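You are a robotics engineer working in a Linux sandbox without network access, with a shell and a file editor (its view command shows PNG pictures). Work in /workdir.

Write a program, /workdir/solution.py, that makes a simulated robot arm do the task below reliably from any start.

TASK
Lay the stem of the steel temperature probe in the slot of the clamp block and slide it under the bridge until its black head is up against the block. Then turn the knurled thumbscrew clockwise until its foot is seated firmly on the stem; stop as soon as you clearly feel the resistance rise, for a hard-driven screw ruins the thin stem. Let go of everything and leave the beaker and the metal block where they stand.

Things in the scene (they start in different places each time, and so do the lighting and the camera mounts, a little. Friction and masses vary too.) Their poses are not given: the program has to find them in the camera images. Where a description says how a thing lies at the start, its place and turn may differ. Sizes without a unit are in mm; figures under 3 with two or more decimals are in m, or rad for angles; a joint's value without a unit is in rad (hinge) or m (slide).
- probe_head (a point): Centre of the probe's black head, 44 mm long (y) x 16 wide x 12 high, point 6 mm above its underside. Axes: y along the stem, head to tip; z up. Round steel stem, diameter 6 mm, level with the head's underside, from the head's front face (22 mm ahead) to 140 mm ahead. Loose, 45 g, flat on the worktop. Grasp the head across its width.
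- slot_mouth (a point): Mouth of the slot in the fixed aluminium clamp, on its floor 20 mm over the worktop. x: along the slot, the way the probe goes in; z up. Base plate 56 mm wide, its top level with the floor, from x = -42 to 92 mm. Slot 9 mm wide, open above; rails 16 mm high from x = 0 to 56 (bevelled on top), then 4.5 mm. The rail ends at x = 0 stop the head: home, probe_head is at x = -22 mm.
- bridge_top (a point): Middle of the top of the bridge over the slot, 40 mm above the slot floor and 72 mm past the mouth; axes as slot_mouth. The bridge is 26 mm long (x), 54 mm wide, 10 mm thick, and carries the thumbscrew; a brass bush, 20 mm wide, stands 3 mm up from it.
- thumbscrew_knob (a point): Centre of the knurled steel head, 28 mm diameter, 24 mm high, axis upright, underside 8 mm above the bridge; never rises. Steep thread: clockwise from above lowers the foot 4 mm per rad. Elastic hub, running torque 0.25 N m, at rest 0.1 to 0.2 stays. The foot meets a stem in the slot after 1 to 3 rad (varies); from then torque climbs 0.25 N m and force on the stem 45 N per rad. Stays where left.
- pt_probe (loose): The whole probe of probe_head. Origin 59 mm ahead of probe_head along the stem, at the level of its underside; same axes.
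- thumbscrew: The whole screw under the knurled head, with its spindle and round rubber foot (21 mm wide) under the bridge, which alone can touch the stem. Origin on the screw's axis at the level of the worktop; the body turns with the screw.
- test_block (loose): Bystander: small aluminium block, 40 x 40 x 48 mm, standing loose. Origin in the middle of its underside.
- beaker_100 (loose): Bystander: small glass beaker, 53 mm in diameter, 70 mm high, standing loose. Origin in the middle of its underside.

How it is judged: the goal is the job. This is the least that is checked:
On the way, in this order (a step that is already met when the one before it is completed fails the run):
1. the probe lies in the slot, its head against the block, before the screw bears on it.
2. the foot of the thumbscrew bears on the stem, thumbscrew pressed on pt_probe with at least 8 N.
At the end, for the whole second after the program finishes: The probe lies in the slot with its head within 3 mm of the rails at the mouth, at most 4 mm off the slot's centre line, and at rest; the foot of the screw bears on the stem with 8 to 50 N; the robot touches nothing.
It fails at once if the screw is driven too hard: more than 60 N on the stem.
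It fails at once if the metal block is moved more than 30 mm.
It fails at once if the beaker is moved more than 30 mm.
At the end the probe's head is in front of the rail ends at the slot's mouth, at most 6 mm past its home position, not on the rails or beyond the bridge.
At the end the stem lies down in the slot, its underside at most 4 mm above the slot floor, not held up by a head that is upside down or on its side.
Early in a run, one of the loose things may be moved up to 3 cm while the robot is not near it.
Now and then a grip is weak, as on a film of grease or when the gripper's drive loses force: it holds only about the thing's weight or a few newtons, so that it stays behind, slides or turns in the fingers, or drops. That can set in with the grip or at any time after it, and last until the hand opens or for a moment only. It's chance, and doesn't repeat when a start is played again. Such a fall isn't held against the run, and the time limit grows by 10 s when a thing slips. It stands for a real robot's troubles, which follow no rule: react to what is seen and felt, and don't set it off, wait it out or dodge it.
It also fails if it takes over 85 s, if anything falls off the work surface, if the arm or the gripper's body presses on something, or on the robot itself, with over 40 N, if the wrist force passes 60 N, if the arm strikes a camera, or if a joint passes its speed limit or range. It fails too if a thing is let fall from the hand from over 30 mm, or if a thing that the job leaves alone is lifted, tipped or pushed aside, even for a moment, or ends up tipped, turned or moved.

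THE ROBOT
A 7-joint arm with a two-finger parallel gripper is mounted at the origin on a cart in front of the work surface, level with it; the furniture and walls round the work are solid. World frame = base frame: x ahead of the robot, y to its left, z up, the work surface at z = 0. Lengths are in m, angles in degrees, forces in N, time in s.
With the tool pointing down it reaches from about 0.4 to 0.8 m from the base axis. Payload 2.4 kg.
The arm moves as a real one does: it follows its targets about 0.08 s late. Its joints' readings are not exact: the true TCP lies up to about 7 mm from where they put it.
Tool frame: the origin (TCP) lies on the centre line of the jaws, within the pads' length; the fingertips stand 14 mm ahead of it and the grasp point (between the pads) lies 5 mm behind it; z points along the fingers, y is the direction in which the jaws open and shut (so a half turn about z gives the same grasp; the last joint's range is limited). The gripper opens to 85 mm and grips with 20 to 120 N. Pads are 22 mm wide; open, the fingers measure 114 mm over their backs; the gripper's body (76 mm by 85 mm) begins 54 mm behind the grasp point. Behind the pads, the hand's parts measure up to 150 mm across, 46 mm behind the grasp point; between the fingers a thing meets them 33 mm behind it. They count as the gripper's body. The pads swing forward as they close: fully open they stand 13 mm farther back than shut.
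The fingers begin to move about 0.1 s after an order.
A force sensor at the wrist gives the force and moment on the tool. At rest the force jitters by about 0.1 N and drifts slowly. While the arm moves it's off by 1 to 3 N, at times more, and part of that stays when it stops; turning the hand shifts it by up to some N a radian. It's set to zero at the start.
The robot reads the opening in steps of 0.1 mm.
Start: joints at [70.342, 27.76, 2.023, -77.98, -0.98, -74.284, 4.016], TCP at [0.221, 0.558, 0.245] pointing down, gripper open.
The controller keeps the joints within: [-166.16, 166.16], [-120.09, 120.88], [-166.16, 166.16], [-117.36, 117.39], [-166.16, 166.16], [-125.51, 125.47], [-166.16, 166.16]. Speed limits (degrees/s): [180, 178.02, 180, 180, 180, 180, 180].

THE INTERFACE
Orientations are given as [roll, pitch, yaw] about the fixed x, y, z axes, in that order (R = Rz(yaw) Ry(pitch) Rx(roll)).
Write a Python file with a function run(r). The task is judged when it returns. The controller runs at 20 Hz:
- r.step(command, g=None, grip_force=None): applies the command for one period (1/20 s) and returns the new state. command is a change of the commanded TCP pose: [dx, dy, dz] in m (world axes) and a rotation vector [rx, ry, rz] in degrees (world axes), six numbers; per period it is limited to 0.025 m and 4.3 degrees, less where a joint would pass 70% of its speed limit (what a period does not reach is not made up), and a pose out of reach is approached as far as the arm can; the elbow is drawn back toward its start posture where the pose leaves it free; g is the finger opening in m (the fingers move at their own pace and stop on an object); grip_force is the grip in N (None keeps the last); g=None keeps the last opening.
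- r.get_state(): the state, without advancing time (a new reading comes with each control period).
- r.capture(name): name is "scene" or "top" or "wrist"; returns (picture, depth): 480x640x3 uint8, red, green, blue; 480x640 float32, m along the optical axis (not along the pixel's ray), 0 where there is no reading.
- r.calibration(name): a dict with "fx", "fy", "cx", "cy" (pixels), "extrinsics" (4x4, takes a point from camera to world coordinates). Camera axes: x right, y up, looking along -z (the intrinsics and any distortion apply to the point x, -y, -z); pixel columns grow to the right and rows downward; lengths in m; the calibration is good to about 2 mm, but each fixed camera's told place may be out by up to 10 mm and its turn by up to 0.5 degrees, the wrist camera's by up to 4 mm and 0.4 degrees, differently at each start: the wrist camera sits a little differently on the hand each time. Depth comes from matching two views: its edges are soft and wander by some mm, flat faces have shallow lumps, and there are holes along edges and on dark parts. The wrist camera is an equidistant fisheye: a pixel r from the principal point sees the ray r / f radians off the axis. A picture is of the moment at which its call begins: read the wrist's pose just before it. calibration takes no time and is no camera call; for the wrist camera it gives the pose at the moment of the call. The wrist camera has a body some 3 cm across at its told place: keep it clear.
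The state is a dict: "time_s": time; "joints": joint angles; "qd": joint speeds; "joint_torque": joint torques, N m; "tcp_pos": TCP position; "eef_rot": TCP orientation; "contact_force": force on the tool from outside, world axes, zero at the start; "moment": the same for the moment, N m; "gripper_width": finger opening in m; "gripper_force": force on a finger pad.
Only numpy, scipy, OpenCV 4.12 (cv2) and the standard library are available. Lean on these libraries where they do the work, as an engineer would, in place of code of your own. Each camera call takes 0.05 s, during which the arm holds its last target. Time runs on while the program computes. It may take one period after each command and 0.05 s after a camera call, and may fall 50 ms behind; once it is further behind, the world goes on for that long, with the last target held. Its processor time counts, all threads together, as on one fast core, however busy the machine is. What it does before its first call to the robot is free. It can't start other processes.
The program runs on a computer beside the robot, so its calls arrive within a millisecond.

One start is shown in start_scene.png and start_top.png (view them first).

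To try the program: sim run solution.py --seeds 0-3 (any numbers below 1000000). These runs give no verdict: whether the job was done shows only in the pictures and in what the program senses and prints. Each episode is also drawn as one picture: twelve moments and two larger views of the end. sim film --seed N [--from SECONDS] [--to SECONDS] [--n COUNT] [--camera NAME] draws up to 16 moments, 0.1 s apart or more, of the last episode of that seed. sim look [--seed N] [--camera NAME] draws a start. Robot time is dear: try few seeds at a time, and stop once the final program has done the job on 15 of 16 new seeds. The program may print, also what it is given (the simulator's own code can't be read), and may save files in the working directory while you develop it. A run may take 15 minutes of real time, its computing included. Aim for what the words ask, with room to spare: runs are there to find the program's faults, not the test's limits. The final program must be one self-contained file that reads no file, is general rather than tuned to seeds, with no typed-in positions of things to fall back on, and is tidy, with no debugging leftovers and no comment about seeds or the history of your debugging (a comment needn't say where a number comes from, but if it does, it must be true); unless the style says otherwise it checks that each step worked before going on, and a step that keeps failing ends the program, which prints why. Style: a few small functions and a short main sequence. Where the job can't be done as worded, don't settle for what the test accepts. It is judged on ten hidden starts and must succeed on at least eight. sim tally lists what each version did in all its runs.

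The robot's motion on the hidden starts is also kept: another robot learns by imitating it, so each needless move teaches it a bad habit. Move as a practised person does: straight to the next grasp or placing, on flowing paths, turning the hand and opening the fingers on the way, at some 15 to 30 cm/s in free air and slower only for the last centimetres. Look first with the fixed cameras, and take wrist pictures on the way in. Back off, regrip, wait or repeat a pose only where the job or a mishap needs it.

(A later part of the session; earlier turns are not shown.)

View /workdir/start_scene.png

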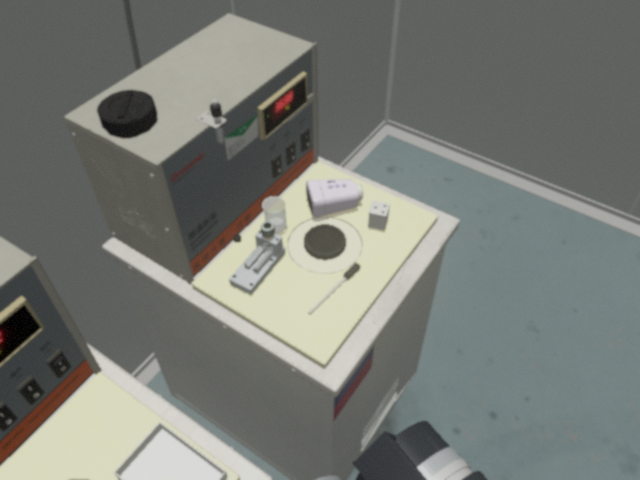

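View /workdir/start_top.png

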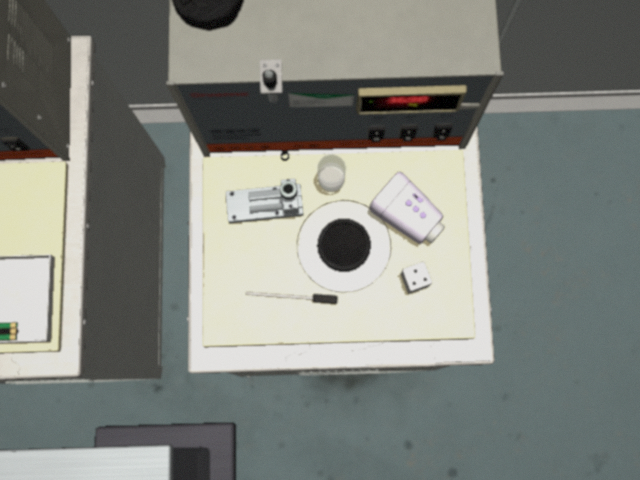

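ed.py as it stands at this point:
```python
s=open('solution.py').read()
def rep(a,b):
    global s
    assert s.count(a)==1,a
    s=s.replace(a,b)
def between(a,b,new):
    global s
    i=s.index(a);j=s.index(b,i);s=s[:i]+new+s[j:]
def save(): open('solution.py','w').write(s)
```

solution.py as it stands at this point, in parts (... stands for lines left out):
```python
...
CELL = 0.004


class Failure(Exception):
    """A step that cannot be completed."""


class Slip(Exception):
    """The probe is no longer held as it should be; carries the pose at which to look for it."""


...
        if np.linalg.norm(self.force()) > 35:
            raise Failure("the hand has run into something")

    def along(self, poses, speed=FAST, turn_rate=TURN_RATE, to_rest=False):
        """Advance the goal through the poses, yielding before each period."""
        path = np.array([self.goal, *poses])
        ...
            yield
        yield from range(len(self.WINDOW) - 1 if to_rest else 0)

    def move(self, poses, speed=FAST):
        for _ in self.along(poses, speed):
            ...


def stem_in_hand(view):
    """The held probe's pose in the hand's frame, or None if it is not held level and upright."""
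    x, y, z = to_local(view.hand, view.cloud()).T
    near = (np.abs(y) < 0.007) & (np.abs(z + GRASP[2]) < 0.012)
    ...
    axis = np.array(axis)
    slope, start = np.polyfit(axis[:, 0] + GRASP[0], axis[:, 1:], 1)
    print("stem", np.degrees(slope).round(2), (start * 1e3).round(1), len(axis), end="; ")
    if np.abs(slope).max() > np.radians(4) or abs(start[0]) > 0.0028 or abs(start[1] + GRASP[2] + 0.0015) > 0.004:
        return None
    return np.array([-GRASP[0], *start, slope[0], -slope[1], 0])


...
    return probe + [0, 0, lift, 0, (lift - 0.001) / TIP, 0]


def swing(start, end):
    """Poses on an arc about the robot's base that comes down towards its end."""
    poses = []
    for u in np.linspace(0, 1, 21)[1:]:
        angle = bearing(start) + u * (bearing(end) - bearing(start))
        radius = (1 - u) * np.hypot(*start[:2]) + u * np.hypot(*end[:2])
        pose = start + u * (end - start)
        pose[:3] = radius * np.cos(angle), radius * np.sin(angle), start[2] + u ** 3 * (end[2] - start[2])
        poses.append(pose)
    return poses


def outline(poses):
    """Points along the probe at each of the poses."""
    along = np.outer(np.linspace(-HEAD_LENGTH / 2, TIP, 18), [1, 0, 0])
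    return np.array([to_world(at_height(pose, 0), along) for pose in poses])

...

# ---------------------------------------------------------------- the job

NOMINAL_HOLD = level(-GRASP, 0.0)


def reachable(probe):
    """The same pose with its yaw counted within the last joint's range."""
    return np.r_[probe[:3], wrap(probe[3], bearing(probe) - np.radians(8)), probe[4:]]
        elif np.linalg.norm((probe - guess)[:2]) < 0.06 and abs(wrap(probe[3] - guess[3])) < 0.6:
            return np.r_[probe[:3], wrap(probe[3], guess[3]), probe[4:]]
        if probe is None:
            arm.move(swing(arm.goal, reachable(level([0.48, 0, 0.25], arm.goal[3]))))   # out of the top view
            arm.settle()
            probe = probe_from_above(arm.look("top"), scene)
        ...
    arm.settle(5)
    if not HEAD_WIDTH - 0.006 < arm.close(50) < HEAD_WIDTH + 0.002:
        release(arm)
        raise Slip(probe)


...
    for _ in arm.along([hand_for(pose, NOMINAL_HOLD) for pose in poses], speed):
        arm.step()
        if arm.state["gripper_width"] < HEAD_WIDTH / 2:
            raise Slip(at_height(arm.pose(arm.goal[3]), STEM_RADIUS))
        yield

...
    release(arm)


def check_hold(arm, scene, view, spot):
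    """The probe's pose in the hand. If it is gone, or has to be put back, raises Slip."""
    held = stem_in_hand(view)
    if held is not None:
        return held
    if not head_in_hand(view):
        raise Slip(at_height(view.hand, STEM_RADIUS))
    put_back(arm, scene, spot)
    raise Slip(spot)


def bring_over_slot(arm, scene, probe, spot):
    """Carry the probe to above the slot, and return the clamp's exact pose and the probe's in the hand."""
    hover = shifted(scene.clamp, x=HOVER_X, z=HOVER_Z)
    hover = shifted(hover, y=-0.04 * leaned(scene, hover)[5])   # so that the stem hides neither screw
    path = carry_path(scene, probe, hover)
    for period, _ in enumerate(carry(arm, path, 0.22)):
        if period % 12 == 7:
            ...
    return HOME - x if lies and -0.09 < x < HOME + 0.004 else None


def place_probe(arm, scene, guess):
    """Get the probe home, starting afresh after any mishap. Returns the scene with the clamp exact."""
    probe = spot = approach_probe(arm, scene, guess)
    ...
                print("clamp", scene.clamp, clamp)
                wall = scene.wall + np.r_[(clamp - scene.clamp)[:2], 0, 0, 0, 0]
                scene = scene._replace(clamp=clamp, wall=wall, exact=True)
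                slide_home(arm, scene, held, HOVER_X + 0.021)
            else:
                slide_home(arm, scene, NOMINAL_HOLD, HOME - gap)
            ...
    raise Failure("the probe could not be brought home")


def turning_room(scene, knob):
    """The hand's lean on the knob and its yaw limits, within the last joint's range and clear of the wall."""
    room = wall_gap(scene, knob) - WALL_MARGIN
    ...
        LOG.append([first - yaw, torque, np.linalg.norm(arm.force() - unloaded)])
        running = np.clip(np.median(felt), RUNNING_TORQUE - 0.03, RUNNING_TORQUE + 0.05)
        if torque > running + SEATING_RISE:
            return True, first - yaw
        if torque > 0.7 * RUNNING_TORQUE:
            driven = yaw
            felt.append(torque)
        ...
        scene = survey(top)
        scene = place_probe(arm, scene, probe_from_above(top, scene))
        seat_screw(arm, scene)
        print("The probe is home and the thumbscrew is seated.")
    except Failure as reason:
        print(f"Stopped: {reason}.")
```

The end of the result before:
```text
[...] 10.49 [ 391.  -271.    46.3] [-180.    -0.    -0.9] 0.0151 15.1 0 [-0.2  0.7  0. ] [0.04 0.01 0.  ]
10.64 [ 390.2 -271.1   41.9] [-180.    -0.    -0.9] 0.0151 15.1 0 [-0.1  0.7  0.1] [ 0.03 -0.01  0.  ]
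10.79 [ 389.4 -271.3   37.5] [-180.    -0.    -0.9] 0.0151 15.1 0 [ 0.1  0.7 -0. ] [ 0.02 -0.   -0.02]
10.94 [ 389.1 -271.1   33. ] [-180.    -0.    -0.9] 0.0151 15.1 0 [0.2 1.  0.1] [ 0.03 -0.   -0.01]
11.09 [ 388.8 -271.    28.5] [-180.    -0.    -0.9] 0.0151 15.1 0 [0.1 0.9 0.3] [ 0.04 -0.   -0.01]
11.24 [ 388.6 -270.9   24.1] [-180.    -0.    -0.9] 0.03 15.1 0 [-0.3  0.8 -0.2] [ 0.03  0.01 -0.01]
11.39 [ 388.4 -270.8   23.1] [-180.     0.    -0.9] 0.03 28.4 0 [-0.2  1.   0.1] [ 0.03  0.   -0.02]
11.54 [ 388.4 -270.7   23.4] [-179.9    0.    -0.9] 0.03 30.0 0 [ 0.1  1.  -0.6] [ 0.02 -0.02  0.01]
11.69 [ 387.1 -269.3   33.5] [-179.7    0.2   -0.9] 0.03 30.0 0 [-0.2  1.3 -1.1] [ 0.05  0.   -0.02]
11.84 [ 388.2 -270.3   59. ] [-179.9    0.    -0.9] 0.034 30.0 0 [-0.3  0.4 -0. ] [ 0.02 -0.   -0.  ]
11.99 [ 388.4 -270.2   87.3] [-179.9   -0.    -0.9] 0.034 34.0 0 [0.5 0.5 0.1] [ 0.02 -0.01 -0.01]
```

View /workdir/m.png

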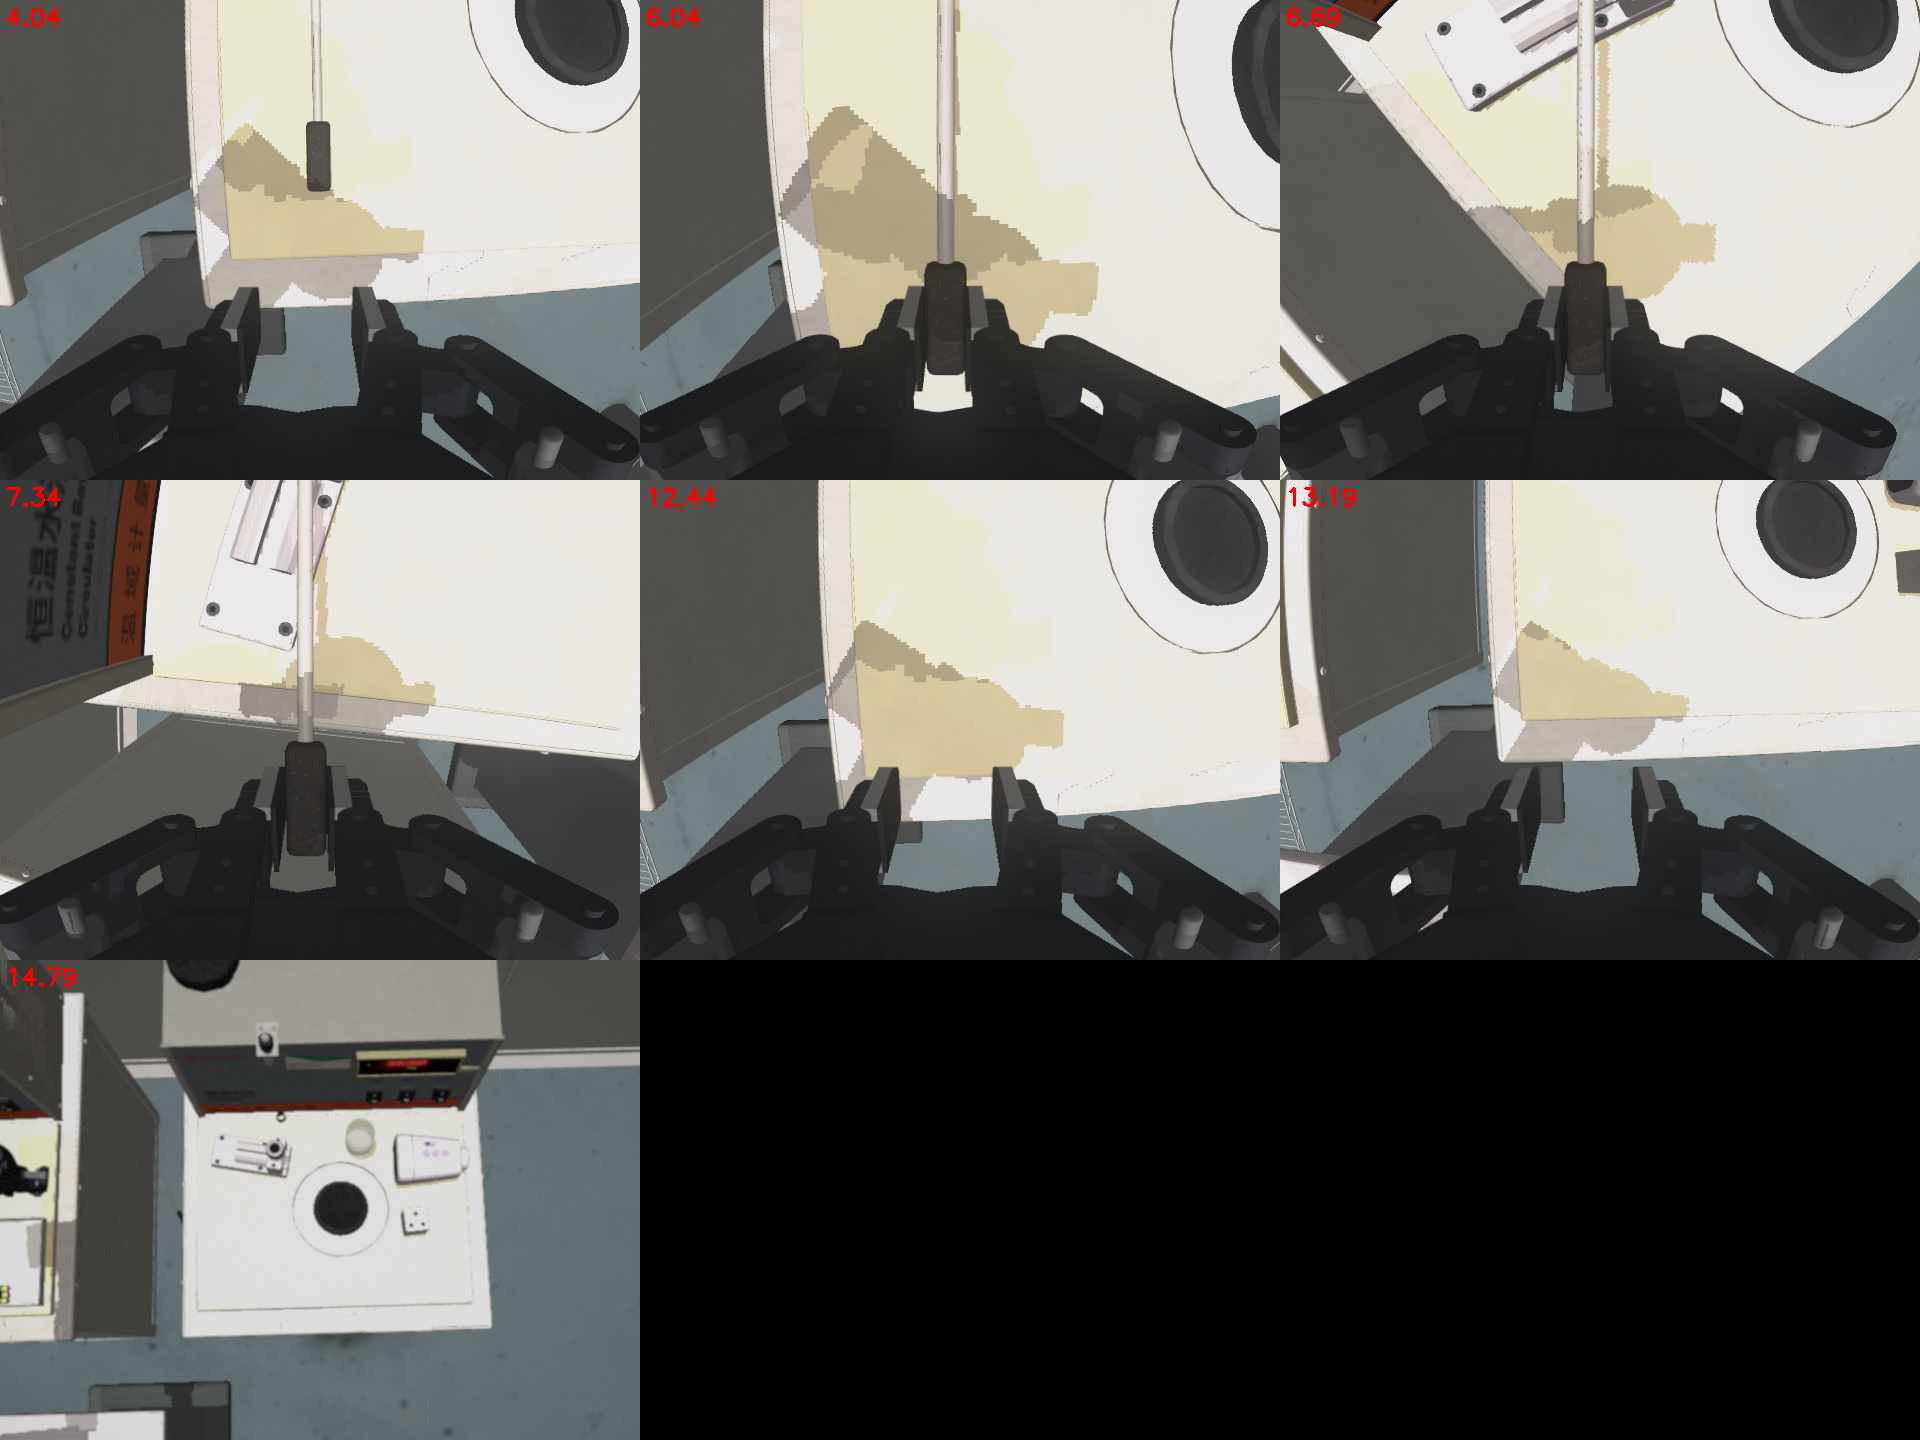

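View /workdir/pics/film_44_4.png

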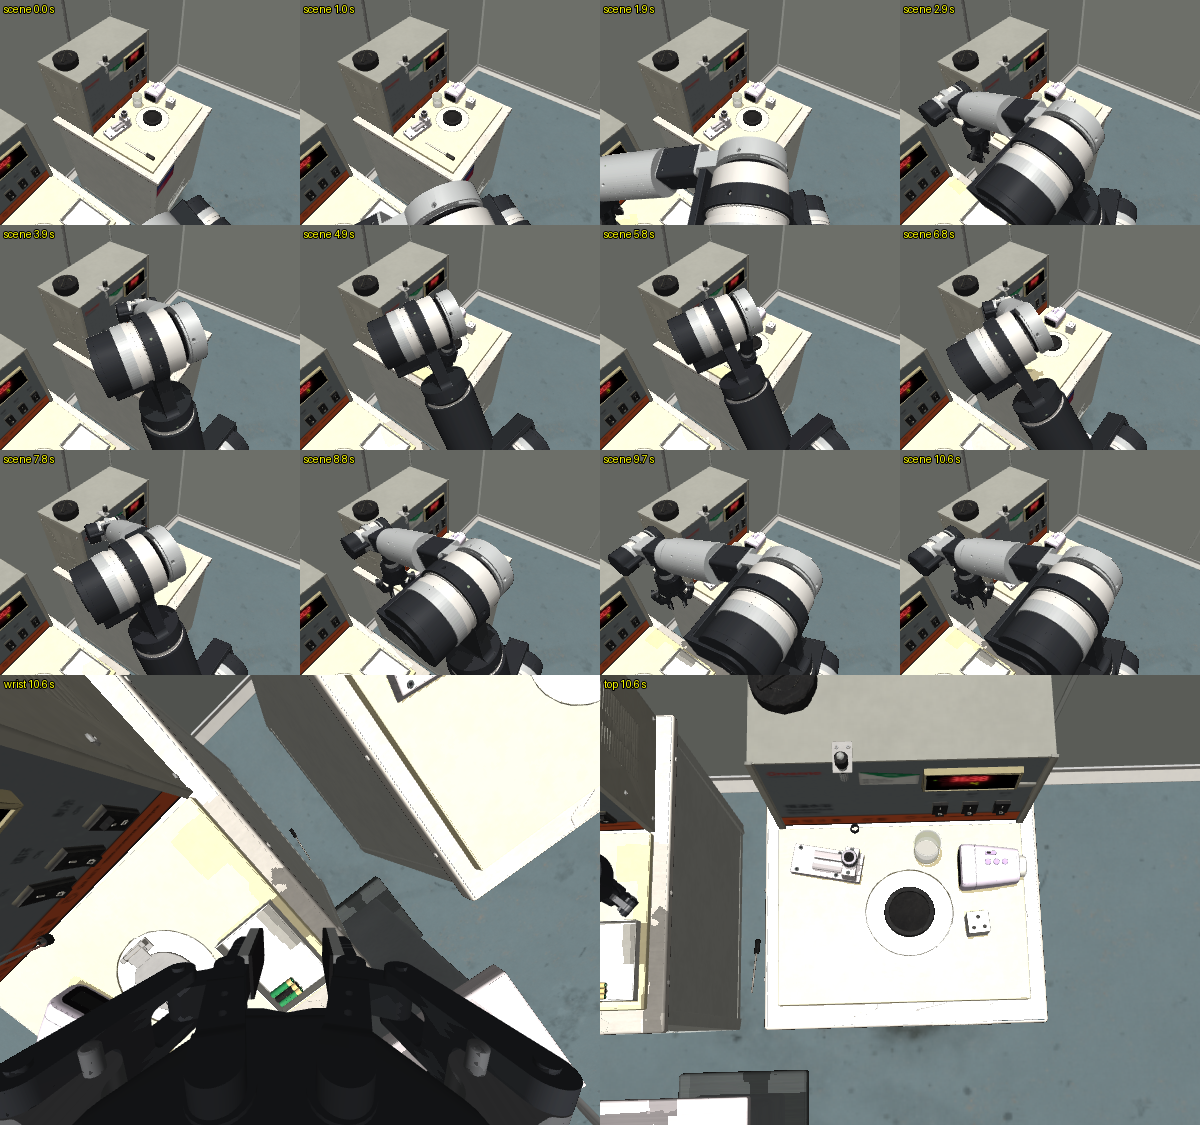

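```bash
cd /workdir; python3 - <<'E'
from ed import *
import ed,re
between("def swing","def outline",'''def swing(start, end):
    """Poses on a flat arc round the robot's base, well short of the benches' backs, that comes down late."""
    sweep = bearing(end) - bearing(start)
    poses = []
    for u in np.linspace(0, 1, 31)[1:]:
        angle = bearing(start) + u * sweep
        radius = (1 - u) * np.hypot(*start[:2]) + u * np.hypot(*end[:2])
        radius += (PASSING_RADIUS - radius) * np.sin(np.pi * u) * min(abs(sweep), 1)
        pose = start + u * (end - start)
        pose[:3] = radius * np.cos(angle), radius * np.sin(angle), start[2] + u ** 3 * (end[2] - start[2])
        poses.append(pose)
    return poses


''')
rep("level([0.48, 0, 0.25]","level([PASSING_RADIUS, 0, 0.25]")
between("DT = 0.05","class Failure",'''DT = 0.05
SPEED, TURN_RATE = 0.28, np.radians(75)
TRIES = 4

# The hand
FINGERTIP = 0.014                       # below the TCP
KNUCKLE_OUT, KNUCKLE_UP = 0.067, 0.085  # its widest point, from the TCP
CAMERA_OUT, CAMERA_RADIUS = 0.065, 0.02
PASSING_RADIUS = 0.46                   # from the robot's base, on long moves
WALL_MARGIN = 0.023                     # covers the instrument's flanges and its glass gauge tube

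# The probe, from its stem's axis at mid-head
HEAD_LENGTH, HEAD_WIDTH, HEAD_HEIGHT = 0.044, 0.016, 0.012
STEM_RADIUS, TIP = 0.003, 0.140
GRASP = np.array([0.005, 0.0, FINGERTIP + 0.002 - STEM_RADIUS])     # the TCP
NOMINAL_HOLD = np.r_[-GRASP, 0, 0, 0]                               # the probe in the hand's frame

# The clamp, from its slot's mouth
FLOOR, HOME, KNOB_X, KNOB_TOP = 0.020, -0.022, 0.072, 0.072
SCREW_X, SCREW_Y = -0.031, 0.0215       # the two dark screws on the plate
HOVER_X, HOVER_Z = -0.118, 0.045        # the head, when the clamp is sighted
LAY_X = -0.097                          # the head, when the stem is laid in just short of the bridge
RUNNING_TORQUE, SEATING_RISE = 0.25, 0.125
LONGEST_TURN, KNOB_OPENING = 3.85, 0.044

CELL = 0.004                            # of the height map
Scene = namedtuple("Scene", "clamp wall heights origin exact")


''')
ed.s=ed.s.replace("speed=FAST","speed=SPEED")
rep("NOMINAL_HOLD = level(-GRASP, 0.0)\n\n\n","")
rep("HOVER_X + 0.021","LAY_X")
rep('''"""The probe is no longer held as it should be; carries the pose at which to look for it."""''','''"""The probe is not held as it should be. Arguments: what happened, and where to look for it."""''')
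rep('''"""The held probe's pose in the hand's frame, or None if it is not held level and upright."""''','''"""The held probe's pose in the hand's frame, or None if its stem is not in view ahead of the fingers."""''')
between("    if np.abs(slope).max() > np.radians(4)","    return np.array([-GRASP[0], *start","")
between("def check_hold","def bring_over_slot",'''def check_hold(arm, scene, view, spot):
    """The probe's pose in the hand. If it is gone, or has to be put back, raises Slip."""
    held = stem_in_hand(view)
    if held is None and not head_in_hand(view):
        raise Slip("the probe dropped", at_height(view.hand, STEM_RADIUS))
    _, aside, up, yaw, pitch, _ = np.full(6, np.inf) if held is None else held - NOMINAL_HOLD
    straight = max(abs(yaw), abs(pitch)) < np.radians(4) and up > -0.0055
    if straight and abs(aside) < 0.0028 and up < 0.003:
        return held
    put_back(arm, scene, spot)
    if straight:
        raise Failure("the probe lies on its side or its back, and cannot be righted")
    raise Slip("the probe turned in the fingers", spot)


''')
rep("raise Slip(at_height(arm.pose","raise Slip(\"the probe dropped\", at_height(arm.pose")
rep("raise Slip(probe)",'raise Slip("the fingers did not close on the head", probe)')
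between("def place_probe","def turning_room",'''def insert_probe(arm, scene, probe, spot):
    """One try at taking the probe home and letting go. Returns the scene and where the probe was left."""
    gap = gap_in_slot(scene, probe)
    if gap is None:
        grasp_probe(arm, scene, probe)
        clamp, held = bring_over_slot(arm, scene, probe, spot)
        wall = scene.wall + np.r_[(clamp - scene.clamp)[:2], 0, 0, 0, 0]
        scene = scene._replace(clamp=clamp, wall=wall, exact=True)
        slide_home(arm, scene, held, LAY_X)
    else:
        grasp_probe(arm, scene, level(probe[:3], scene.clamp[3]))
        slide_home(arm, scene, NOMINAL_HOLD, HOME - gap)
    left_at = level(to_world(arm.pose(), -GRASP), scene.clamp[3])
    release(arm)
    return scene, left_at


def place_probe(arm, scene, guess):
    """Get the probe home, starting afresh after any mishap. Returns the scene with the clamp exact."""
    probe = spot = approach_probe(arm, scene, guess)
    for _ in range(TRIES):
        try:
            scene, guess = insert_probe(arm, scene, probe, spot)
            trouble, probe = "the probe was not seen at home", probe_from_wrist(arm.look(), guess, 0.06)
        except Slip as slip:
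            (trouble, guess), probe = slip.args, None
        if gap_in_slot(scene, probe) is None:
            print(f"Looking again: {trouble}.")
            probe = approach_probe(arm, scene, guess)
        gap = gap_in_slot(scene, probe)
        if gap is not None and gap < 0.002:
            print(f"The probe lies in the slot, its head {gap * 1000:.1f} mm from home.")
            return scene
    raise Failure(f"{trouble}, after {TRIES} tries")


''')
rep("""            return True, first - yaw
""","""            print(f"The torque rose from {running:.2f} to {torque:.2f} N m.")
            return True, first - yaw
""")
ed.s="".join(l for l in ed.s.splitlines(True) if not re.search(r'LOG|print\("(stem|screws|plate|knob|grasp roll|probe|clamp)"',l))
rep('''print("The probe is home and the thumbscrew is seated.")''','''print("Done: the probe is home and the thumbscrew is seated.")''')
save()
E
cat solution.py; mk(){ sed "s/^FAULT=None/FAULT=$2/" dev.py > f$1.py; }
mk a "('probe',0.6,.12,.0151)"; mk b "('probe',1.2,.17,.0151)"
for k in a b; do sim run f$k.py --seeds 7 > o$k.txt & done; wait; cat o[ab].txt
```

```text
"""Lay the temperature probe in the clamp, slide it home and seat the thumbscrew.

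Lengths are in m and angles in rad. A pose is [x, y, z, yaw, pitch, roll] of a frame with
x ahead and z up; for the hand, x is the camera's side and zero tilt points the fingers down.
"""
from collections import deque, namedtuple
from functools import lru_cache

import cv2
import numpy as np
from scipy import ndimage
from scipy.spatial.transform import Rotation

DT = 0.05
SPEED, TURN_RATE = 0.28, np.radians(75)
TRIES = 4

# The hand
FINGERTIP = 0.014                       # below the TCP
KNUCKLE_OUT, KNUCKLE_UP = 0.067, 0.085  # its widest point, from the TCP
CAMERA_OUT, CAMERA_RADIUS = 0.065, 0.02
PASSING_RADIUS = 0.46                   # from the robot's base, on long moves
WALL_MARGIN = 0.023                     # covers the instrument's flanges and its glass gauge tube

# The probe, from its stem's axis at mid-head
HEAD_LENGTH, HEAD_WIDTH, HEAD_HEIGHT = 0.044, 0.016, 0.012
STEM_RADIUS, TIP = 0.003, 0.140
GRASP = np.array([0.005, 0.0, FINGERTIP + 0.002 - STEM_RADIUS])     # the TCP
NOMINAL_HOLD = np.r_[-GRASP, 0, 0, 0]                               # the probe in the hand's frame

# The clamp, from its slot's mouth
FLOOR, HOME, KNOB_X, KNOB_TOP = 0.020, -0.022, 0.072, 0.072
SCREW_X, SCREW_Y = -0.031, 0.0215       # the two dark screws on the plate
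HOVER_X, HOVER_Z = -0.118, 0.045        # the head, when the clamp is sighted
LAY_X = -0.097                          # the head, when the stem is laid in just short of the bridge
RUNNING_TORQUE, SEATING_RISE = 0.25, 0.125
LONGEST_TURN, KNOB_OPENING = 3.85, 0.044

CELL = 0.004                            # of the height map
Scene = namedtuple("Scene", "clamp wall heights origin exact")


class Failure(Exception):
    """A step that cannot be completed."""


class Slip(Exception):
    """The probe is not held as it should be. Arguments: what happened, and where to look for it."""


# ---------------------------------------------------------------- geometry

def rotation(pose):
    return Rotation.from_euler("ZYX", pose[3:])


def level(position, yaw):
    return np.array([*position, yaw, 0.0, 0.0])


def to_world(pose, points):
    return np.asarray(points) @ rotation(pose).as_matrix().T + pose[:3]


def to_local(pose, points):
    return (np.asarray(points) - pose[:3]) @ rotation(pose).as_matrix()


def shifted(pose, x=0.0, y=0.0, z=0.0):
    return np.r_[to_world(pose, [x, y, z]), pose[3:]]


def at_height(pose, z):
    return level([pose[0], pose[1], z], pose[3])


def wrap(angle, centre=0.0):
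    return (angle - centre + np.pi) % (2 * np.pi) - np.pi + centre


def beyond(value, band):
    return value - np.clip(value, -band, band)


def bearing(pose):
    return np.arctan2(pose[1], pose[0])


def grid(xs, ys, z=0.0):
    return np.dstack([*np.meshgrid(xs, ys, indexing="ij"), np.full((len(xs), len(ys)), z)])


@lru_cache
def pixel_rays(fx, fy, cx, cy, fisheye):
    v, u = np.mgrid[:480, :640].astype(np.float32)
    x, y = (u - cx) / fx, (v - cy) / fy
    if fisheye:
        angle = np.maximum(np.hypot(x, y), 1e-6)
        x, y = x * np.tan(angle) / angle, y * np.tan(angle) / angle
    return np.dstack([x, -y, -np.ones_like(x)]).astype(np.float32)


class View:
    """One picture with depth, and the poses of camera and hand at that moment."""

    def __init__(self, r, name, hand, mount_error=(0, 0, 0)):
        cal = r.calibration(name)
        self.rgb, self.depth = r.capture(name)
        self.hand, self.fisheye = hand, name == "wrist"
        self.lens = [float(cal[k]) for k in ("fx", "fy", "cx", "cy")]
        extrinsics = np.array(cal["extrinsics"])
        self.axes, self.eye = extrinsics[:3, :3], extrinsics[:3, 3] + rotation(hand).apply(mount_error)

    def cloud(self, stride=2):
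        depth = self.depth[::stride, ::stride]
        rays = pixel_rays(*self.lens, self.fisheye)[::stride, ::stride]
        return (rays * depth[..., None])[depth > 0] @ self.axes.T + self.eye

    def colours(self, points):
        """The picture resampled at a grid of world points."""
        q = ((points - self.eye) @ self.axes).astype(np.float32)
        x, y = -q[..., 0] / q[..., 2], q[..., 1] / q[..., 2]
        if self.fisheye:
            t = np.maximum(np.hypot(x, y), 1e-9)
            scale = np.arctan(t) / t
            x, y = x * scale, y * scale
        fx, fy, cx, cy = self.lens
        return cv2.remap(self.rgb, cx + fx * x, cy + fy * y, cv2.INTER_LINEAR)

    def grey(self, points):
        return cv2.cvtColor(self.colours(points), cv2.COLOR_RGB2GRAY)


# ---------------------------------------------------------------- motion

class Arm:
    """Runs a goal along straight legs; the hand follows it smoothed, so that moves flow together."""

    WINDOW = np.hanning(10)[1:-1] / np.hanning(10).sum()
    SWAY = np.array([0.002, 0.002, 0.002, 0.001, 0.01, 0.01])  # tracking error that passes by itself

    def __init__(self, r):
        self.r, self.state = r, r.get_state()
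        self.opening, self.grip = None, None
        self.mount_error = np.zeros(3)
        self.goal = self.sent = self.pose()
        self.trail = deque([self.goal] * len(self.WINDOW), maxlen=len(self.WINDOW))
        self.recent = deque([self.goal] * 4, maxlen=4)
        self.give = np.zeros(3)         # how far the hand has yielded to contact

    def pose(self, near_yaw=0.0):
        roll, pitch, yaw = np.radians(self.state["eef_rot"])
        return np.array([*self.state["tcp_pos"], wrap(yaw, near_yaw), pitch, wrap(roll - np.pi)])

    def force(self):
        return np.array(self.state["contact_force"])

    def step(self, free=True):
        """One control period. In slow free motion, what the arm has fallen short by is made up."""
        self.trail.append(self.goal)
        target = self.WINDOW @ np.array(self.trail) + np.r_[self.give, 0, 0, 0]
        turn = (rotation(target) * rotation(self.sent).inv()).as_rotvec(degrees=True)
        self.state = self.r.step([*(target - self.sent)[:3], *turn], self.opening, self.grip)
        self.sent = target
        self.recent.append(target)
        change = np.abs(self.recent[-1] - self.recent[0]) / (3 * DT)
        if free and change[:3].max() < 0.07 and change[3:].max() < 0.25:
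            error = self.pose(target[3]) - (0.4 * self.recent[-2] + 0.6 * self.recent[-3])
            self.sent = target + np.clip(0.04 * error + 0.2 * beyond(error, self.SWAY), -0.005, 0.005)
        if np.linalg.norm(self.force()) > 35:
            raise Failure("the hand has run into something")

    def along(self, poses, speed=SPEED, turn_rate=TURN_RATE, to_rest=False):
        """Advance the goal through the poses, yielding before each period."""
        path = np.array([self.goal, *poses])
        legs = np.diff(path, axis=0)
        times = np.r_[0, np.cumsum(1e-6 + np.maximum(np.linalg.norm(legs[:, :3], axis=1) / speed,
                                                     np.linalg.norm(legs[:, 3:], axis=1) / turn_rate))]
        for t in np.linspace(0, times[-1], int(np.ceil(times[-1] / DT)) + 1)[1:]:
            self.goal = np.array([np.interp(t, times, column) for column in path.T])
            yield
        yield from range(len(self.WINDOW) - 1 if to_rest else 0)

    def move(self, poses, speed=SPEED):
        for _ in self.along(poses, speed):
            self.step()

    def settle(self, periods=8, free=True):
        for _ in range(periods):
            self.step(free)

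    def halt(self):
        """Stop at the pose last sent."""
        self.goal, self.give = self.sent, np.zeros(3)
        self.trail.extend([self.goal] * len(self.WINDOW))

    def yield_to(self, force, deadband, gain):
        self.give = self.give + np.clip(gain * beyond(force, deadband), -0.0006, 0.0006)

    def close(self, grip):
        """Close the fingers until they stand still, and return their opening."""
        self.opening, self.grip = 0.0, grip
        for period in range(40):
            before = self.state["gripper_width"]
            self.step(free=False)
            if period > 4 and abs(self.state["gripper_width"] - before) < 0.0002:
                break
        return self.state["gripper_width"]

    def open(self, width):
        self.opening = width
        for _ in range(20):
            self.step(free=False)
            if self.state["gripper_width"] > width - 0.005:
                break

    def look(self, name="wrist"):
        self.state = self.r.get_state()
        error = self.mount_error if name == "wrist" else np.zeros(3)
        return View(self.r, name, self.pose(self.goal[3]), error)


# ---------------------------------------------------------------- seeing

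def wrist_mount_error(view):
    """The camera's offset from its told place, from three flat faces of the fully open fingers."""
    points = to_local(view.hand, view.cloud(1))
    points = points[(np.abs(points[:, 0]) < 0.02) & (np.abs(points[:, 2] - 0.035) < 0.04)]
    error = np.zeros(3)
    for tolerance in (0.007, 0.004, 0.002, 0.001, 0.001):
        x, y, z = (points + error).T
        out, on_pad, central = np.abs(y), (z > 0.008) & (z < 0.030), np.abs(x) < 0.007
        front, link = x - 0.0105, z - 0.0535 - 0.3 * (out - 0.056)
        inside = on_pad & central & (np.abs(out - 0.0427) < tolerance)
        error -= [np.median(front[on_pad & (np.abs(out - 0.0465) < 0.002) & (np.abs(front) < tolerance)]),
                  (np.median(y[inside & (y > 0)]) + np.median(y[inside & (y < 0)])) / 2,
                  np.median(link[central & (np.abs(out - 0.056) < 0.003) & (np.abs(link) < tolerance)])]
    if not np.linalg.norm(error) < 0.008:
        raise Failure("the wrist camera does not show the fingers where they should be")
    return error


def clamp_shape(points):
    """The clamp's height over the worktop, at points in its own frame."""
    x, y = points[..., 0], np.abs(points[..., 1])
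    return np.select([np.hypot(x - KNOB_X, y) < 0.014, (np.abs(x - KNOB_X) < 0.013) & (y < 0.027),
                      (x > 0) & (x < 0.056) & (y < 0.016), (x > -0.042) & (x < 0.092) & (y < 0.028)],
                     [FLOOR + KNOB_TOP, FLOOR + 0.040, FLOOR + 0.012, FLOOR]).astype(np.float32)


def match_clamp(heights, origin):
    """The slot mouth's pose, by matching the clamp's shape to the height map at every heading."""
    relief = cv2.GaussianBlur(np.clip(heights, 0, 0.12), (0, 0), 0.8)
    span = np.arange(-21, 22) * CELL

    def match(yaw):
        mouth = shifted(level([0, 0, 0], yaw), x=-0.025)
        local = to_local(mouth, grid(span, span))
        mask = ((np.abs(local[..., 0] - 0.025) < 0.075) & (np.abs(local[..., 1]) < 0.038)).astype(np.float32)
        shape = cv2.GaussianBlur(clamp_shape(local), (0, 0), 1.0)
        misfit, _, (j, i), _ = cv2.minMaxLoc(cv2.matchTemplate(relief, shape, cv2.TM_SQDIFF, mask=mask))
        centre = origin + (np.array([i, j]) + len(span) / 2) * CELL
        return np.sqrt(misfit / mask.sum()), yaw, level([*(centre + mouth[:2]), FLOOR], yaw)

    _, yaw, _ = min(map(match, np.radians(np.arange(-180, 180, 15))))
    misfit, _, clamp = min(map(match, yaw + np.radians(np.arange(-10, 11, 2))))
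    if misfit > 0.016:
        raise Failure("the clamp is not to be seen")
    return clamp


def survey(view):
    """Height map, clamp and the face of the instrument behind it (a pose, x into the face)."""
    centre = (view.eye - view.axes[:, 2] * view.eye[2] / view.axes[2, 2])[:2]
    size = 160
    origin = centre - size * CELL / 2
    points = view.cloud(1)
    cells = np.floor((points[:, :2] - origin) / CELL).astype(int)
    inside = ((cells >= 0) & (cells < size)).all(axis=1)
    points, cells = points[inside], cells[inside]
    basis, z = np.c_[points[:, :2], np.ones(len(points))], points[:, 2]
    for tolerance in (0.02, 0.01, 0.006):
        flat = np.flatnonzero(np.abs(z) < tolerance)[::10]
        z = z - basis @ np.linalg.lstsq(basis[flat], z[flat], rcond=None)[0]
    heights = np.full((size, size), -np.inf, np.float32)
    np.maximum.at(heights, tuple(cells.T), z.astype(np.float32))
    heights = heights[tuple(ndimage.distance_transform_edt(np.isinf(heights), return_indices=True)[1])]
    clamp = match_clamp(heights, origin)
    face = points[(z > 0.13) & (z < 0.28) & (np.abs(points[:, 1] - clamp[1]) < 0.15), :2]
    dx, dy, x, y = cv2.fitLine(face[::4].astype(np.float32), cv2.DIST_HUBER, 0.003, 1e-3, 1e-3).ravel()
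    wall = level([x, y, 0], np.arctan(-dx / dy))
    span = np.arange(size) * CELL
    heights[to_local(wall, grid(origin[0] + span, origin[1] + span))[..., 0] > -0.025] = 0
    return Scene(clamp, wall, ndimage.median_filter(heights, 3), origin, exact=False)


def height_at(scene, points, radius=0.0):
    """The highest thing within the radius of each point."""
    heights = ndimage.maximum_filter(scene.heights, 2 * round(radius / CELL) + 1)
    cells = (points[..., :2] - scene.origin) / CELL - 0.5
    return ndimage.map_coordinates(heights, np.moveaxis(cells, -1, 0), order=0, mode="nearest")


def dark_bars(view, centre, reach, pitch):
    """Level poses of the dark shapes about the size of the probe's head, the best fitting first."""
    span = np.arange(-reach, reach, pitch)
    grey = view.grey(grid(centre[0] + span, centre[1] + span, centre[2]))
    found = []
    for threshold in (45, 60, 80, 105, 135):
        for outline in cv2.findContours((grey < threshold).astype(np.uint8), cv2.RETR_LIST, cv2.CHAIN_APPROX_SIMPLE)[0]:
            (j, i), (a, b), angle = cv2.minAreaRect(outline)
            length, width = (max(a, b) + 1) * pitch, (min(a, b) + 1) * pitch
            if 0.036 < length < 0.056 and 0.011 < width < 0.025 and cv2.contourArea(outline) > 0.75 * a * b:
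                yaw = np.radians((90 if a > b else 0) - angle)
                position = centre + [i * pitch - reach, j * pitch - reach, 0]
                found.append((abs(length - 0.046) + 2 * abs(width - 0.017), level(position, yaw)))
    return [pose for _, pose in sorted(found, key=lambda item: item[0])]


def probe_from_above(view, scene):
    """The probe's rough pose: the dark bar on the worktop, headed the way a thin line leaves it."""
    centre = np.r_[scene.origin + len(scene.heights) * CELL / 2, HEAD_HEIGHT / 2]
    bars = [(height_at(scene, bar[None])[0], bar) for bar in dark_bars(view, centre, 0.3, 0.0015)
            if wall_gap(scene, bar) > WALL_MARGIN]
    bars = [bar for top in (0.022, 0.045) for ground, bar in bars if -0.01 < ground < top]
    if not bars:
        raise Failure("the probe is not to be seen")
    strip = grid(np.arange(0.03, 0.135, 0.003), np.arange(-4, 5) * 0.0015, -STEM_RADIUS)

    def line_contrast(pose):
        colours = view.colours(to_world(pose, strip)).astype(float)
        beside = (colours[:, :1] + colours[:, -1:]) / 2
        return np.abs(np.median(colours - beside, axis=0))[2:-2].sum()

    headings = bars[0][3] + np.radians(np.r_[-6:7, 174:187])
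    return max((level(bars[0][:3], yaw) for yaw in headings), key=line_contrast)


def ridge(x, y, z):
< truncated lines 340-457 >
....22, 0.22)


def hand_for(probe, held):
    """The hand's pose that puts the probe, held as given, at the wanted pose."""
    turn = rotation(probe) * rotation(held).inv()
    yaw, pitch, roll = turn.as_euler("ZYX")
    return np.array([*(probe[:3] - turn.apply(held[:3])), wrap(yaw, probe[3]), pitch, roll])


def slot_pose(scene, x, head_lift):
    """The probe with its head at x along the slot and raised a little, its tip just off the floor."""
    probe = leaned(scene, shifted(scene.clamp, x=x, z=STEM_RADIUS))
    lift = head_lift + max(0.015 * abs(probe[5]) - 0.001, 0)   # a roll lowers one fingertip
    return probe + [0, 0, lift, 0, (lift - 0.001) / TIP, 0]


def swing(start, end):
    """Poses on a flat arc round the robot's base, well short of the benches' backs, that comes down late."""
    sweep = bearing(end) - bearing(start)
    poses = []
    for u in np.linspace(0, 1, 31)[1:]:
        angle = bearing(start) + u * sweep
        radius = (1 - u) * np.hypot(*start[:2]) + u * np.hypot(*end[:2])
        radius += (PASSING_RADIUS - radius) * np.sin(np.pi * u) * min(abs(sweep), 1)
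        pose = start + u * (end - start)
        pose[:3] = radius * np.cos(angle), radius * np.sin(angle), start[2] + u ** 3 * (end[2] - start[2])
        poses.append(pose)
    return poses


def outline(poses):
    """Points along the probe at each of the poses."""
    along = np.outer(np.linspace(-HEAD_LENGTH / 2, TIP, 18), [1, 0, 0])
    return np.array([to_world(at_height(pose, 0), along) for pose in poses])


def carry_path(scene, start, end):
    """Level probe poses from above where it lies to the end, as low as the things below allow."""
    poses = np.linspace(level(start[:3], start[3]), level(end[:3], end[3]), 31)
    for pose in poses[1:]:
        overreach = TIP * np.cos(pose[3] - scene.wall[3]) + WALL_MARGIN + 0.012 - wall_gap(scene, pose)
        pose[:3] -= rotation(scene.wall).apply([max(overreach, 0), 0, 0])
    points = outline(poses)
    needed = np.max([height_at(scene, points, 0.02).max(axis=1) + 0.025,
                     height_at(scene, poses, 0.03) + 0.015,
                     height_at(scene, poses, KNUCKLE_OUT) - 0.04,
                     np.linspace(start[2] + 0.03, end[2], len(poses))], axis=0)
    travel = np.r_[0, np.cumsum(np.linalg.norm(np.diff(points, axis=0), axis=2).max(axis=1))]
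    poses[:, 2] = (needed - 0.5 * np.maximum(np.abs(travel[:, None] - travel) - 0.02, 0)).max(axis=1)
    return [leaned(scene, pose) for pose in poses]


# ---------------------------------------------------------------- the job

def reachable(probe):
    """The same pose with its yaw counted within the last joint's range."""
    return np.r_[probe[:3], wrap(probe[3], bearing(probe) - np.radians(8)), probe[4:]]


def approach_probe(arm, scene, guess):
    """Come in over the probe from behind and return its pose as the wrist camera sees it."""
    arm.opening = 0.034
    for _ in range(TRIES):
        guess = reachable(guess)
        above = hand_for(leaned(scene, shifted(at_height(guess, 0.135), x=-0.03)), NOMINAL_HOLD)
        if arm.goal[2] < above[2] - 0.02:
            arm.move([np.r_[arm.goal[:2], above[2], arm.goal[3:]]])
        arm.move(swing(arm.goal, above))
        arm.move([shifted(above, x=0.01, z=-0.035)], 0.14)
        probe = probe_from_wrist(arm.look(), guess, 0.08)
        if probe is None:
            arm.move([shifted(above, x=-0.02, z=0.07)])
            arm.settle(6)
            probe = probe_from_wrist(arm.look(), guess, 0.16)
        elif np.linalg.norm((probe - guess)[:2]) < 0.06 and abs(wrap(probe[3] - guess[3])) < 0.6:
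            return np.r_[probe[:3], wrap(probe[3], guess[3]), probe[4:]]
        if probe is None:
            arm.move(swing(arm.goal, reachable(level([PASSING_RADIUS, 0, 0.25], arm.goal[3]))))   # out of the top view
            arm.settle()
            probe = probe_from_above(arm.look("top"), scene)
        guess = probe
    raise Failure("the wrist camera does not find the probe")


def grasp_probe(arm, scene, probe):
    roll = leaned(scene, probe)[5] or lean_from_neighbours(scene, probe)
    hand = hand_for(probe + [0, 0, 0.012 * abs(roll), 0, 0, roll], NOMINAL_HOLD)
    arm.move([shifted(hand, z=0.055), shifted(hand, z=0.012)], 0.15)
    arm.move([hand], 0.05)
    arm.settle(5)
    if not HEAD_WIDTH - 0.006 < arm.close(50) < HEAD_WIDTH + 0.002:
        release(arm)
        raise Slip("the fingers did not close on the head", probe)


def release(arm):
    arm.halt()
    arm.open(0.03)
    arm.move([shifted(arm.goal, z=0.07)], 0.2)


def carry(arm, poses, speed):
    """Take the probe through the poses, yielding each period; raises Slip if the fingers come together."""
    for _ in arm.along([hand_for(pose, NOMINAL_HOLD) for pose in poses], speed):
        arm.step()
        if arm.state["gripper_width"] < HEAD_WIDTH / 2:
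            raise Slip("the probe dropped", at_height(arm.pose(arm.goal[3]), STEM_RADIUS))
        yield


def put_back(arm, scene, spot):
    """Lay a badly held probe down on the clear spot, its sagging tip first."""
    spot = level(spot[:3], spot[3])
    path = carry_path(scene, spot, arm.goal - [0, 0, GRASP[2], 0, 0, 0])
    steepest = np.arcsin(min(path[0][2] / TIP, 0.8))
    arc = [shifted(spot, x=TIP * (1 - np.cos(a)), z=TIP * np.sin(a) + 0.002) for a in np.linspace(steepest, 0, 8)]
    for _ in carry(arm, path[:0:-1] + arc[:1], 0.18):
        pass
    arm.grip = 20
    arm.settle(4)
    unloaded = arm.force()
    for _ in carry(arm, arc + [spot], 0.03):
        if np.linalg.norm(arm.force() - unloaded) > 8:
            break
    release(arm)


def check_hold(arm, scene, view, spot):
    """The probe's pose in the hand. If it is gone, or has to be put back, raises Slip."""
    held = stem_in_hand(view)
    if held is None and not head_in_hand(view):
        raise Slip("the probe dropped", at_height(view.hand, STEM_RADIUS))
    _, aside, up, yaw, pitch, _ = np.full(6, np.inf) if held is None else held - NOMINAL_HOLD
    straight = max(abs(yaw), abs(pitch)) < np.radians(4) and up > -0.0055
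    if straight and abs(aside) < 0.0028 and up < 0.003:
        return held
    put_back(arm, scene, spot)
    if straight:
        raise Failure("the probe lies on its side or its back, and cannot be righted")
    raise Slip("the probe turned in the fingers", spot)


def bring_over_slot(arm, scene, probe, spot):
    """Carry the probe to above the slot, and return the clamp's exact pose and the probe's in the hand."""
    hover = shifted(scene.clamp, x=HOVER_X, z=HOVER_Z)
    hover = shifted(hover, y=-0.04 * leaned(scene, hover)[5])   # so that the stem hides neither screw
    path = carry_path(scene, probe, hover)
    for period, _ in enumerate(carry(arm, path, 0.22)):
        if period % 12 == 7:
            check_hold(arm, scene, arm.look(), spot)
    hover = path[-1]
    for _ in range(TRIES):
        arm.settle(5)
        view = arm.look()
        held = check_hold(arm, scene, view, spot)
        plate = centred_on_plate(view, scene.clamp)
        clamp = clamp_from_screws(view, plate)
        if clamp is not None:
            return clamp, held
        eye, stem = to_local(plate, [view.eye, hover[:3]])
        hidden = stem[1] + (stem[1] - eye[1]) * stem[2] / (eye[2] - stem[2])
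        hover = hover + np.r_[rotation(plate).apply([0.004, -hidden, 0]), 0, 0, 0]
        arm.move([hand_for(hover, NOMINAL_HOLD)], 0.1)
    put_back(arm, scene, spot)
    raise Failure("the wrist camera does not find the clamp's screws")


def slide_home(arm, scene, held, start_x):
    """Lower the stem into the slot and slide it on until the head is felt against the rails."""
    unloaded = arm.force()
    axes = rotation(scene.clamp)
    run_in = [slot_pose(scene, x, np.interp(x, [-0.04, HOME], [0.0035, 0.0015]))
              for x in np.linspace(start_x, HOME - 0.004, 8)]
    legs = [(run_in[:1], 0.05), (run_in, 0.07), ([slot_pose(scene, HOME + x, 0.0015) for x in (0, 0.008)], 0.012)]
    if arm.goal[2] > run_in[0][2] + 0.035:
        legs.insert(0, ([run_in[0] + [0, 0, 0.022, 0, 0, 0]], 0.12))
    for poses, speed in legs:
        for _ in arm.along([hand_for(pose, held) for pose in poses], speed):
            force = axes.inv().apply(arm.force() - unloaded)
            head = to_local(scene.clamp, to_world(arm.pose(), held[:3]))
            if force[0] < -(4 if head[0] > HOME - 0.004 else 10) or np.linalg.norm(force) > 20:
                return
            arm.yield_to(axes.apply(force * [0, 1, 1]), 2.5, 1e-4)
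            arm.step(free=np.linalg.norm(force) < 2)


def gap_in_slot(scene, probe):
    """How far the head is from home, or None if the probe is not seen to lie in the slot."""
    if probe is None or not scene.exact:
        return None
    x, y, z = to_local(scene.clamp, probe[:3])
    lies = abs(y) < 0.004 and abs(z - STEM_RADIUS) < 0.0035 and abs(wrap(probe[3] - scene.clamp[3])) < 0.1
    return HOME - x if lies and -0.09 < x < HOME + 0.004 else None


def insert_probe(arm, scene, probe, spot):
    """One try at taking the probe home and letting go. Returns the scene and where the probe was left."""
    gap = gap_in_slot(scene, probe)
    if gap is None:
        grasp_probe(arm, scene, probe)
        clamp, held = bring_over_slot(arm, scene, probe, spot)
        wall = scene.wall + np.r_[(clamp - scene.clamp)[:2], 0, 0, 0, 0]
        scene = scene._replace(clamp=clamp, wall=wall, exact=True)
        slide_home(arm, scene, held, LAY_X)
    else:
        grasp_probe(arm, scene, level(probe[:3], scene.clamp[3]))
        slide_home(arm, scene, NOMINAL_HOLD, HOME - gap)
    left_at = level(to_world(arm.pose(), -GRASP), scene.clamp[3])
    release(arm)
    return scene, left_at


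def place_probe(arm, scene, guess):
    """Get the probe home, starting afresh after any mishap. Returns the scene with the clamp exact."""
    probe = spot = approach_probe(arm, scene, guess)
    for _ in range(TRIES):
        try:
            scene, guess = insert_probe(arm, scene, probe, spot)
            trouble, probe = "the probe was not seen at home", probe_from_wrist(arm.look(), guess, 0.06)
        except Slip as slip:
            (trouble, guess), probe = slip.args, None
        if gap_in_slot(scene, probe) is None:
            print(f"Looking again: {trouble}.")
            probe = approach_probe(arm, scene, guess)
        gap = gap_in_slot(scene, probe)
        if gap is not None and gap < 0.002:
            print(f"The probe lies in the slot, its head {gap * 1000:.1f} mm from home.")
            return scene
    raise Failure(f"{trouble}, after {TRIES} tries")


def turning_room(scene, knob):
    """The hand's lean on the knob and its yaw limits, within the last joint's range and clear of the wall."""
    room = wall_gap(scene, knob) - WALL_MARGIN
    lean = lean_for(room)
    camera_room = (room - CAMERA_RADIUS) / CAMERA_OUT
    first = scene.wall[3] - np.arccos(camera_room) if camera_room < 1 else np.inf
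    last = bearing(knob) - np.radians(166)
    if lean > 0.07:
        last = max(last, scene.wall[3] - np.pi)     # any farther and the lean is towards the wall
    return lean, first, last


def on_knob(knob, yaw, lean):
    return shifted(np.r_[knob[:3], yaw, 0, lean], z=FINGERTIP - 0.009)


def twist(arm):
    """The moment on the hand about its own axis."""
    return rotation(arm.pose()).inv().apply(arm.state["moment"])[2]


def turn_stroke(arm, stroke, felt):
    """Grip the knob and turn it until the torque rises, the grip slips or the stroke ends.

    Adds the running torques to `felt`. Returns whether the screw is seated, and how far it was turned.
    """
    idle = []
    for _ in range(8):
        arm.step()
        idle.append(twist(arm))
    unloaded, idle = arm.force(), np.median(idle[3:])
    if not 0.02 < arm.close(60) < 0.032:
        return False, 0.0
    first = driven = arm.goal[3]
    torques = deque(maxlen=3)
    for _ in arm.along(stroke, turn_rate=np.radians(55), to_rest=True):
        arm.yield_to((arm.force() - unloaded) * [1, 1, 0], 3, 4e-5)
        arm.step(free=False)
        torques.append(twist(arm) - idle)
        torque, yaw = np.median(torques), arm.pose(arm.goal[3])[3]
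        running = np.clip(np.median(felt), RUNNING_TORQUE - 0.03, RUNNING_TORQUE + 0.05)
        if torque > running + SEATING_RISE:
            print(f"The torque rose from {running:.2f} to {torque:.2f} N m.")
            return True, first - yaw
        if torque > 0.7 * RUNNING_TORQUE:
            driven = yaw
            felt.append(torque)
        elif driven - yaw > 0.4:
            print("The fingers slip on the knob; gripping it again.")
            break
    return False, first - driven


def seat_screw(arm, scene):
    knob = shifted(scene.clamp, x=KNOB_X, z=KNOB_TOP - 0.012)
    lean, limit, last = turning_room(scene, knob)

    def turn_to(yaw):
        return [on_knob(knob, a, lean) for a in np.linspace(arm.goal[3], yaw, 12)]

    to_go, felt = LONGEST_TURN, [RUNNING_TORQUE] * 5
    hand = on_knob(knob, min(limit, last + to_go), lean)
    above = shifted(hand, z=0.037)
    arm.opening = KNOB_OPENING
    arm.move([np.r_[arm.goal[:2], above[2], arm.goal[3:]], above])
    arm.move([hand], 0.09)
    for _ in range(TRIES + 1):
        seated, turned = turn_stroke(arm, turn_to(last), felt)
        arm.halt()
        arm.open(KNOB_OPENING)
        if seated:
            arm.move([shifted(arm.goal, z=0.05)], 0.2)
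            arm.settle()
            return
        to_go = max(to_go - turned + 0.2, 1.2)
        arm.move(turn_to(max(min(last + to_go, limit), arm.goal[3])))
    raise Failure("the thumbscrew's resistance never rose")


def run(r):
    arm = Arm(r)
    try:
        top = arm.look("top")
        arm.mount_error = wrist_mount_error(arm.look())
        scene = survey(top)
        scene = place_probe(arm, scene, probe_from_above(top, scene))
        seat_screw(arm, scene)
        print("Done: the probe is home and the thumbscrew is seated.")
    except Failure as reason:
        print(f"Stopped: {reason}.")
seed 7: ran (26.75 s, 0.1 s of it while the program computed)
  peaks (forces smoothed over 0.04 s; joint_speed as a share of its limit): {'wrist_N': 7.79, 'joint_speed': 0.45}
  printed:
    fault over 6.35
    Looking again: the probe dropped.
    The probe lies in the slot, its head -0.4 mm from home.
    The torque rose from 0.25 to 0.38 N m.
    Done: the probe is home and the thumbscrew is seated.
    t_end 24.0
    FINAL [-22.3348   0.2117   3.5909] True
    saved e/r2299.pkl
seed 7 drawn, picture: /workdir/pics/film_47_7.png
1 run
seed 7: ran (14.65 s, 0.1 s of it while the program computed)
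  peaks (forces smoothed over 0.04 s; joint_speed as a share of its limit): {'wrist_N': 6.38, 'joint_speed': 0.45}
  printed:
    fault over 7.0
    Looking again: the probe dropped.
    Stopped: the probe lies on its side or its back, and cannot be righted.
    t_end 13.35
    saved e/r2302.pkl
seed 7 drawn, picture: /workdir/pics/film_48_7.png
1 run
```

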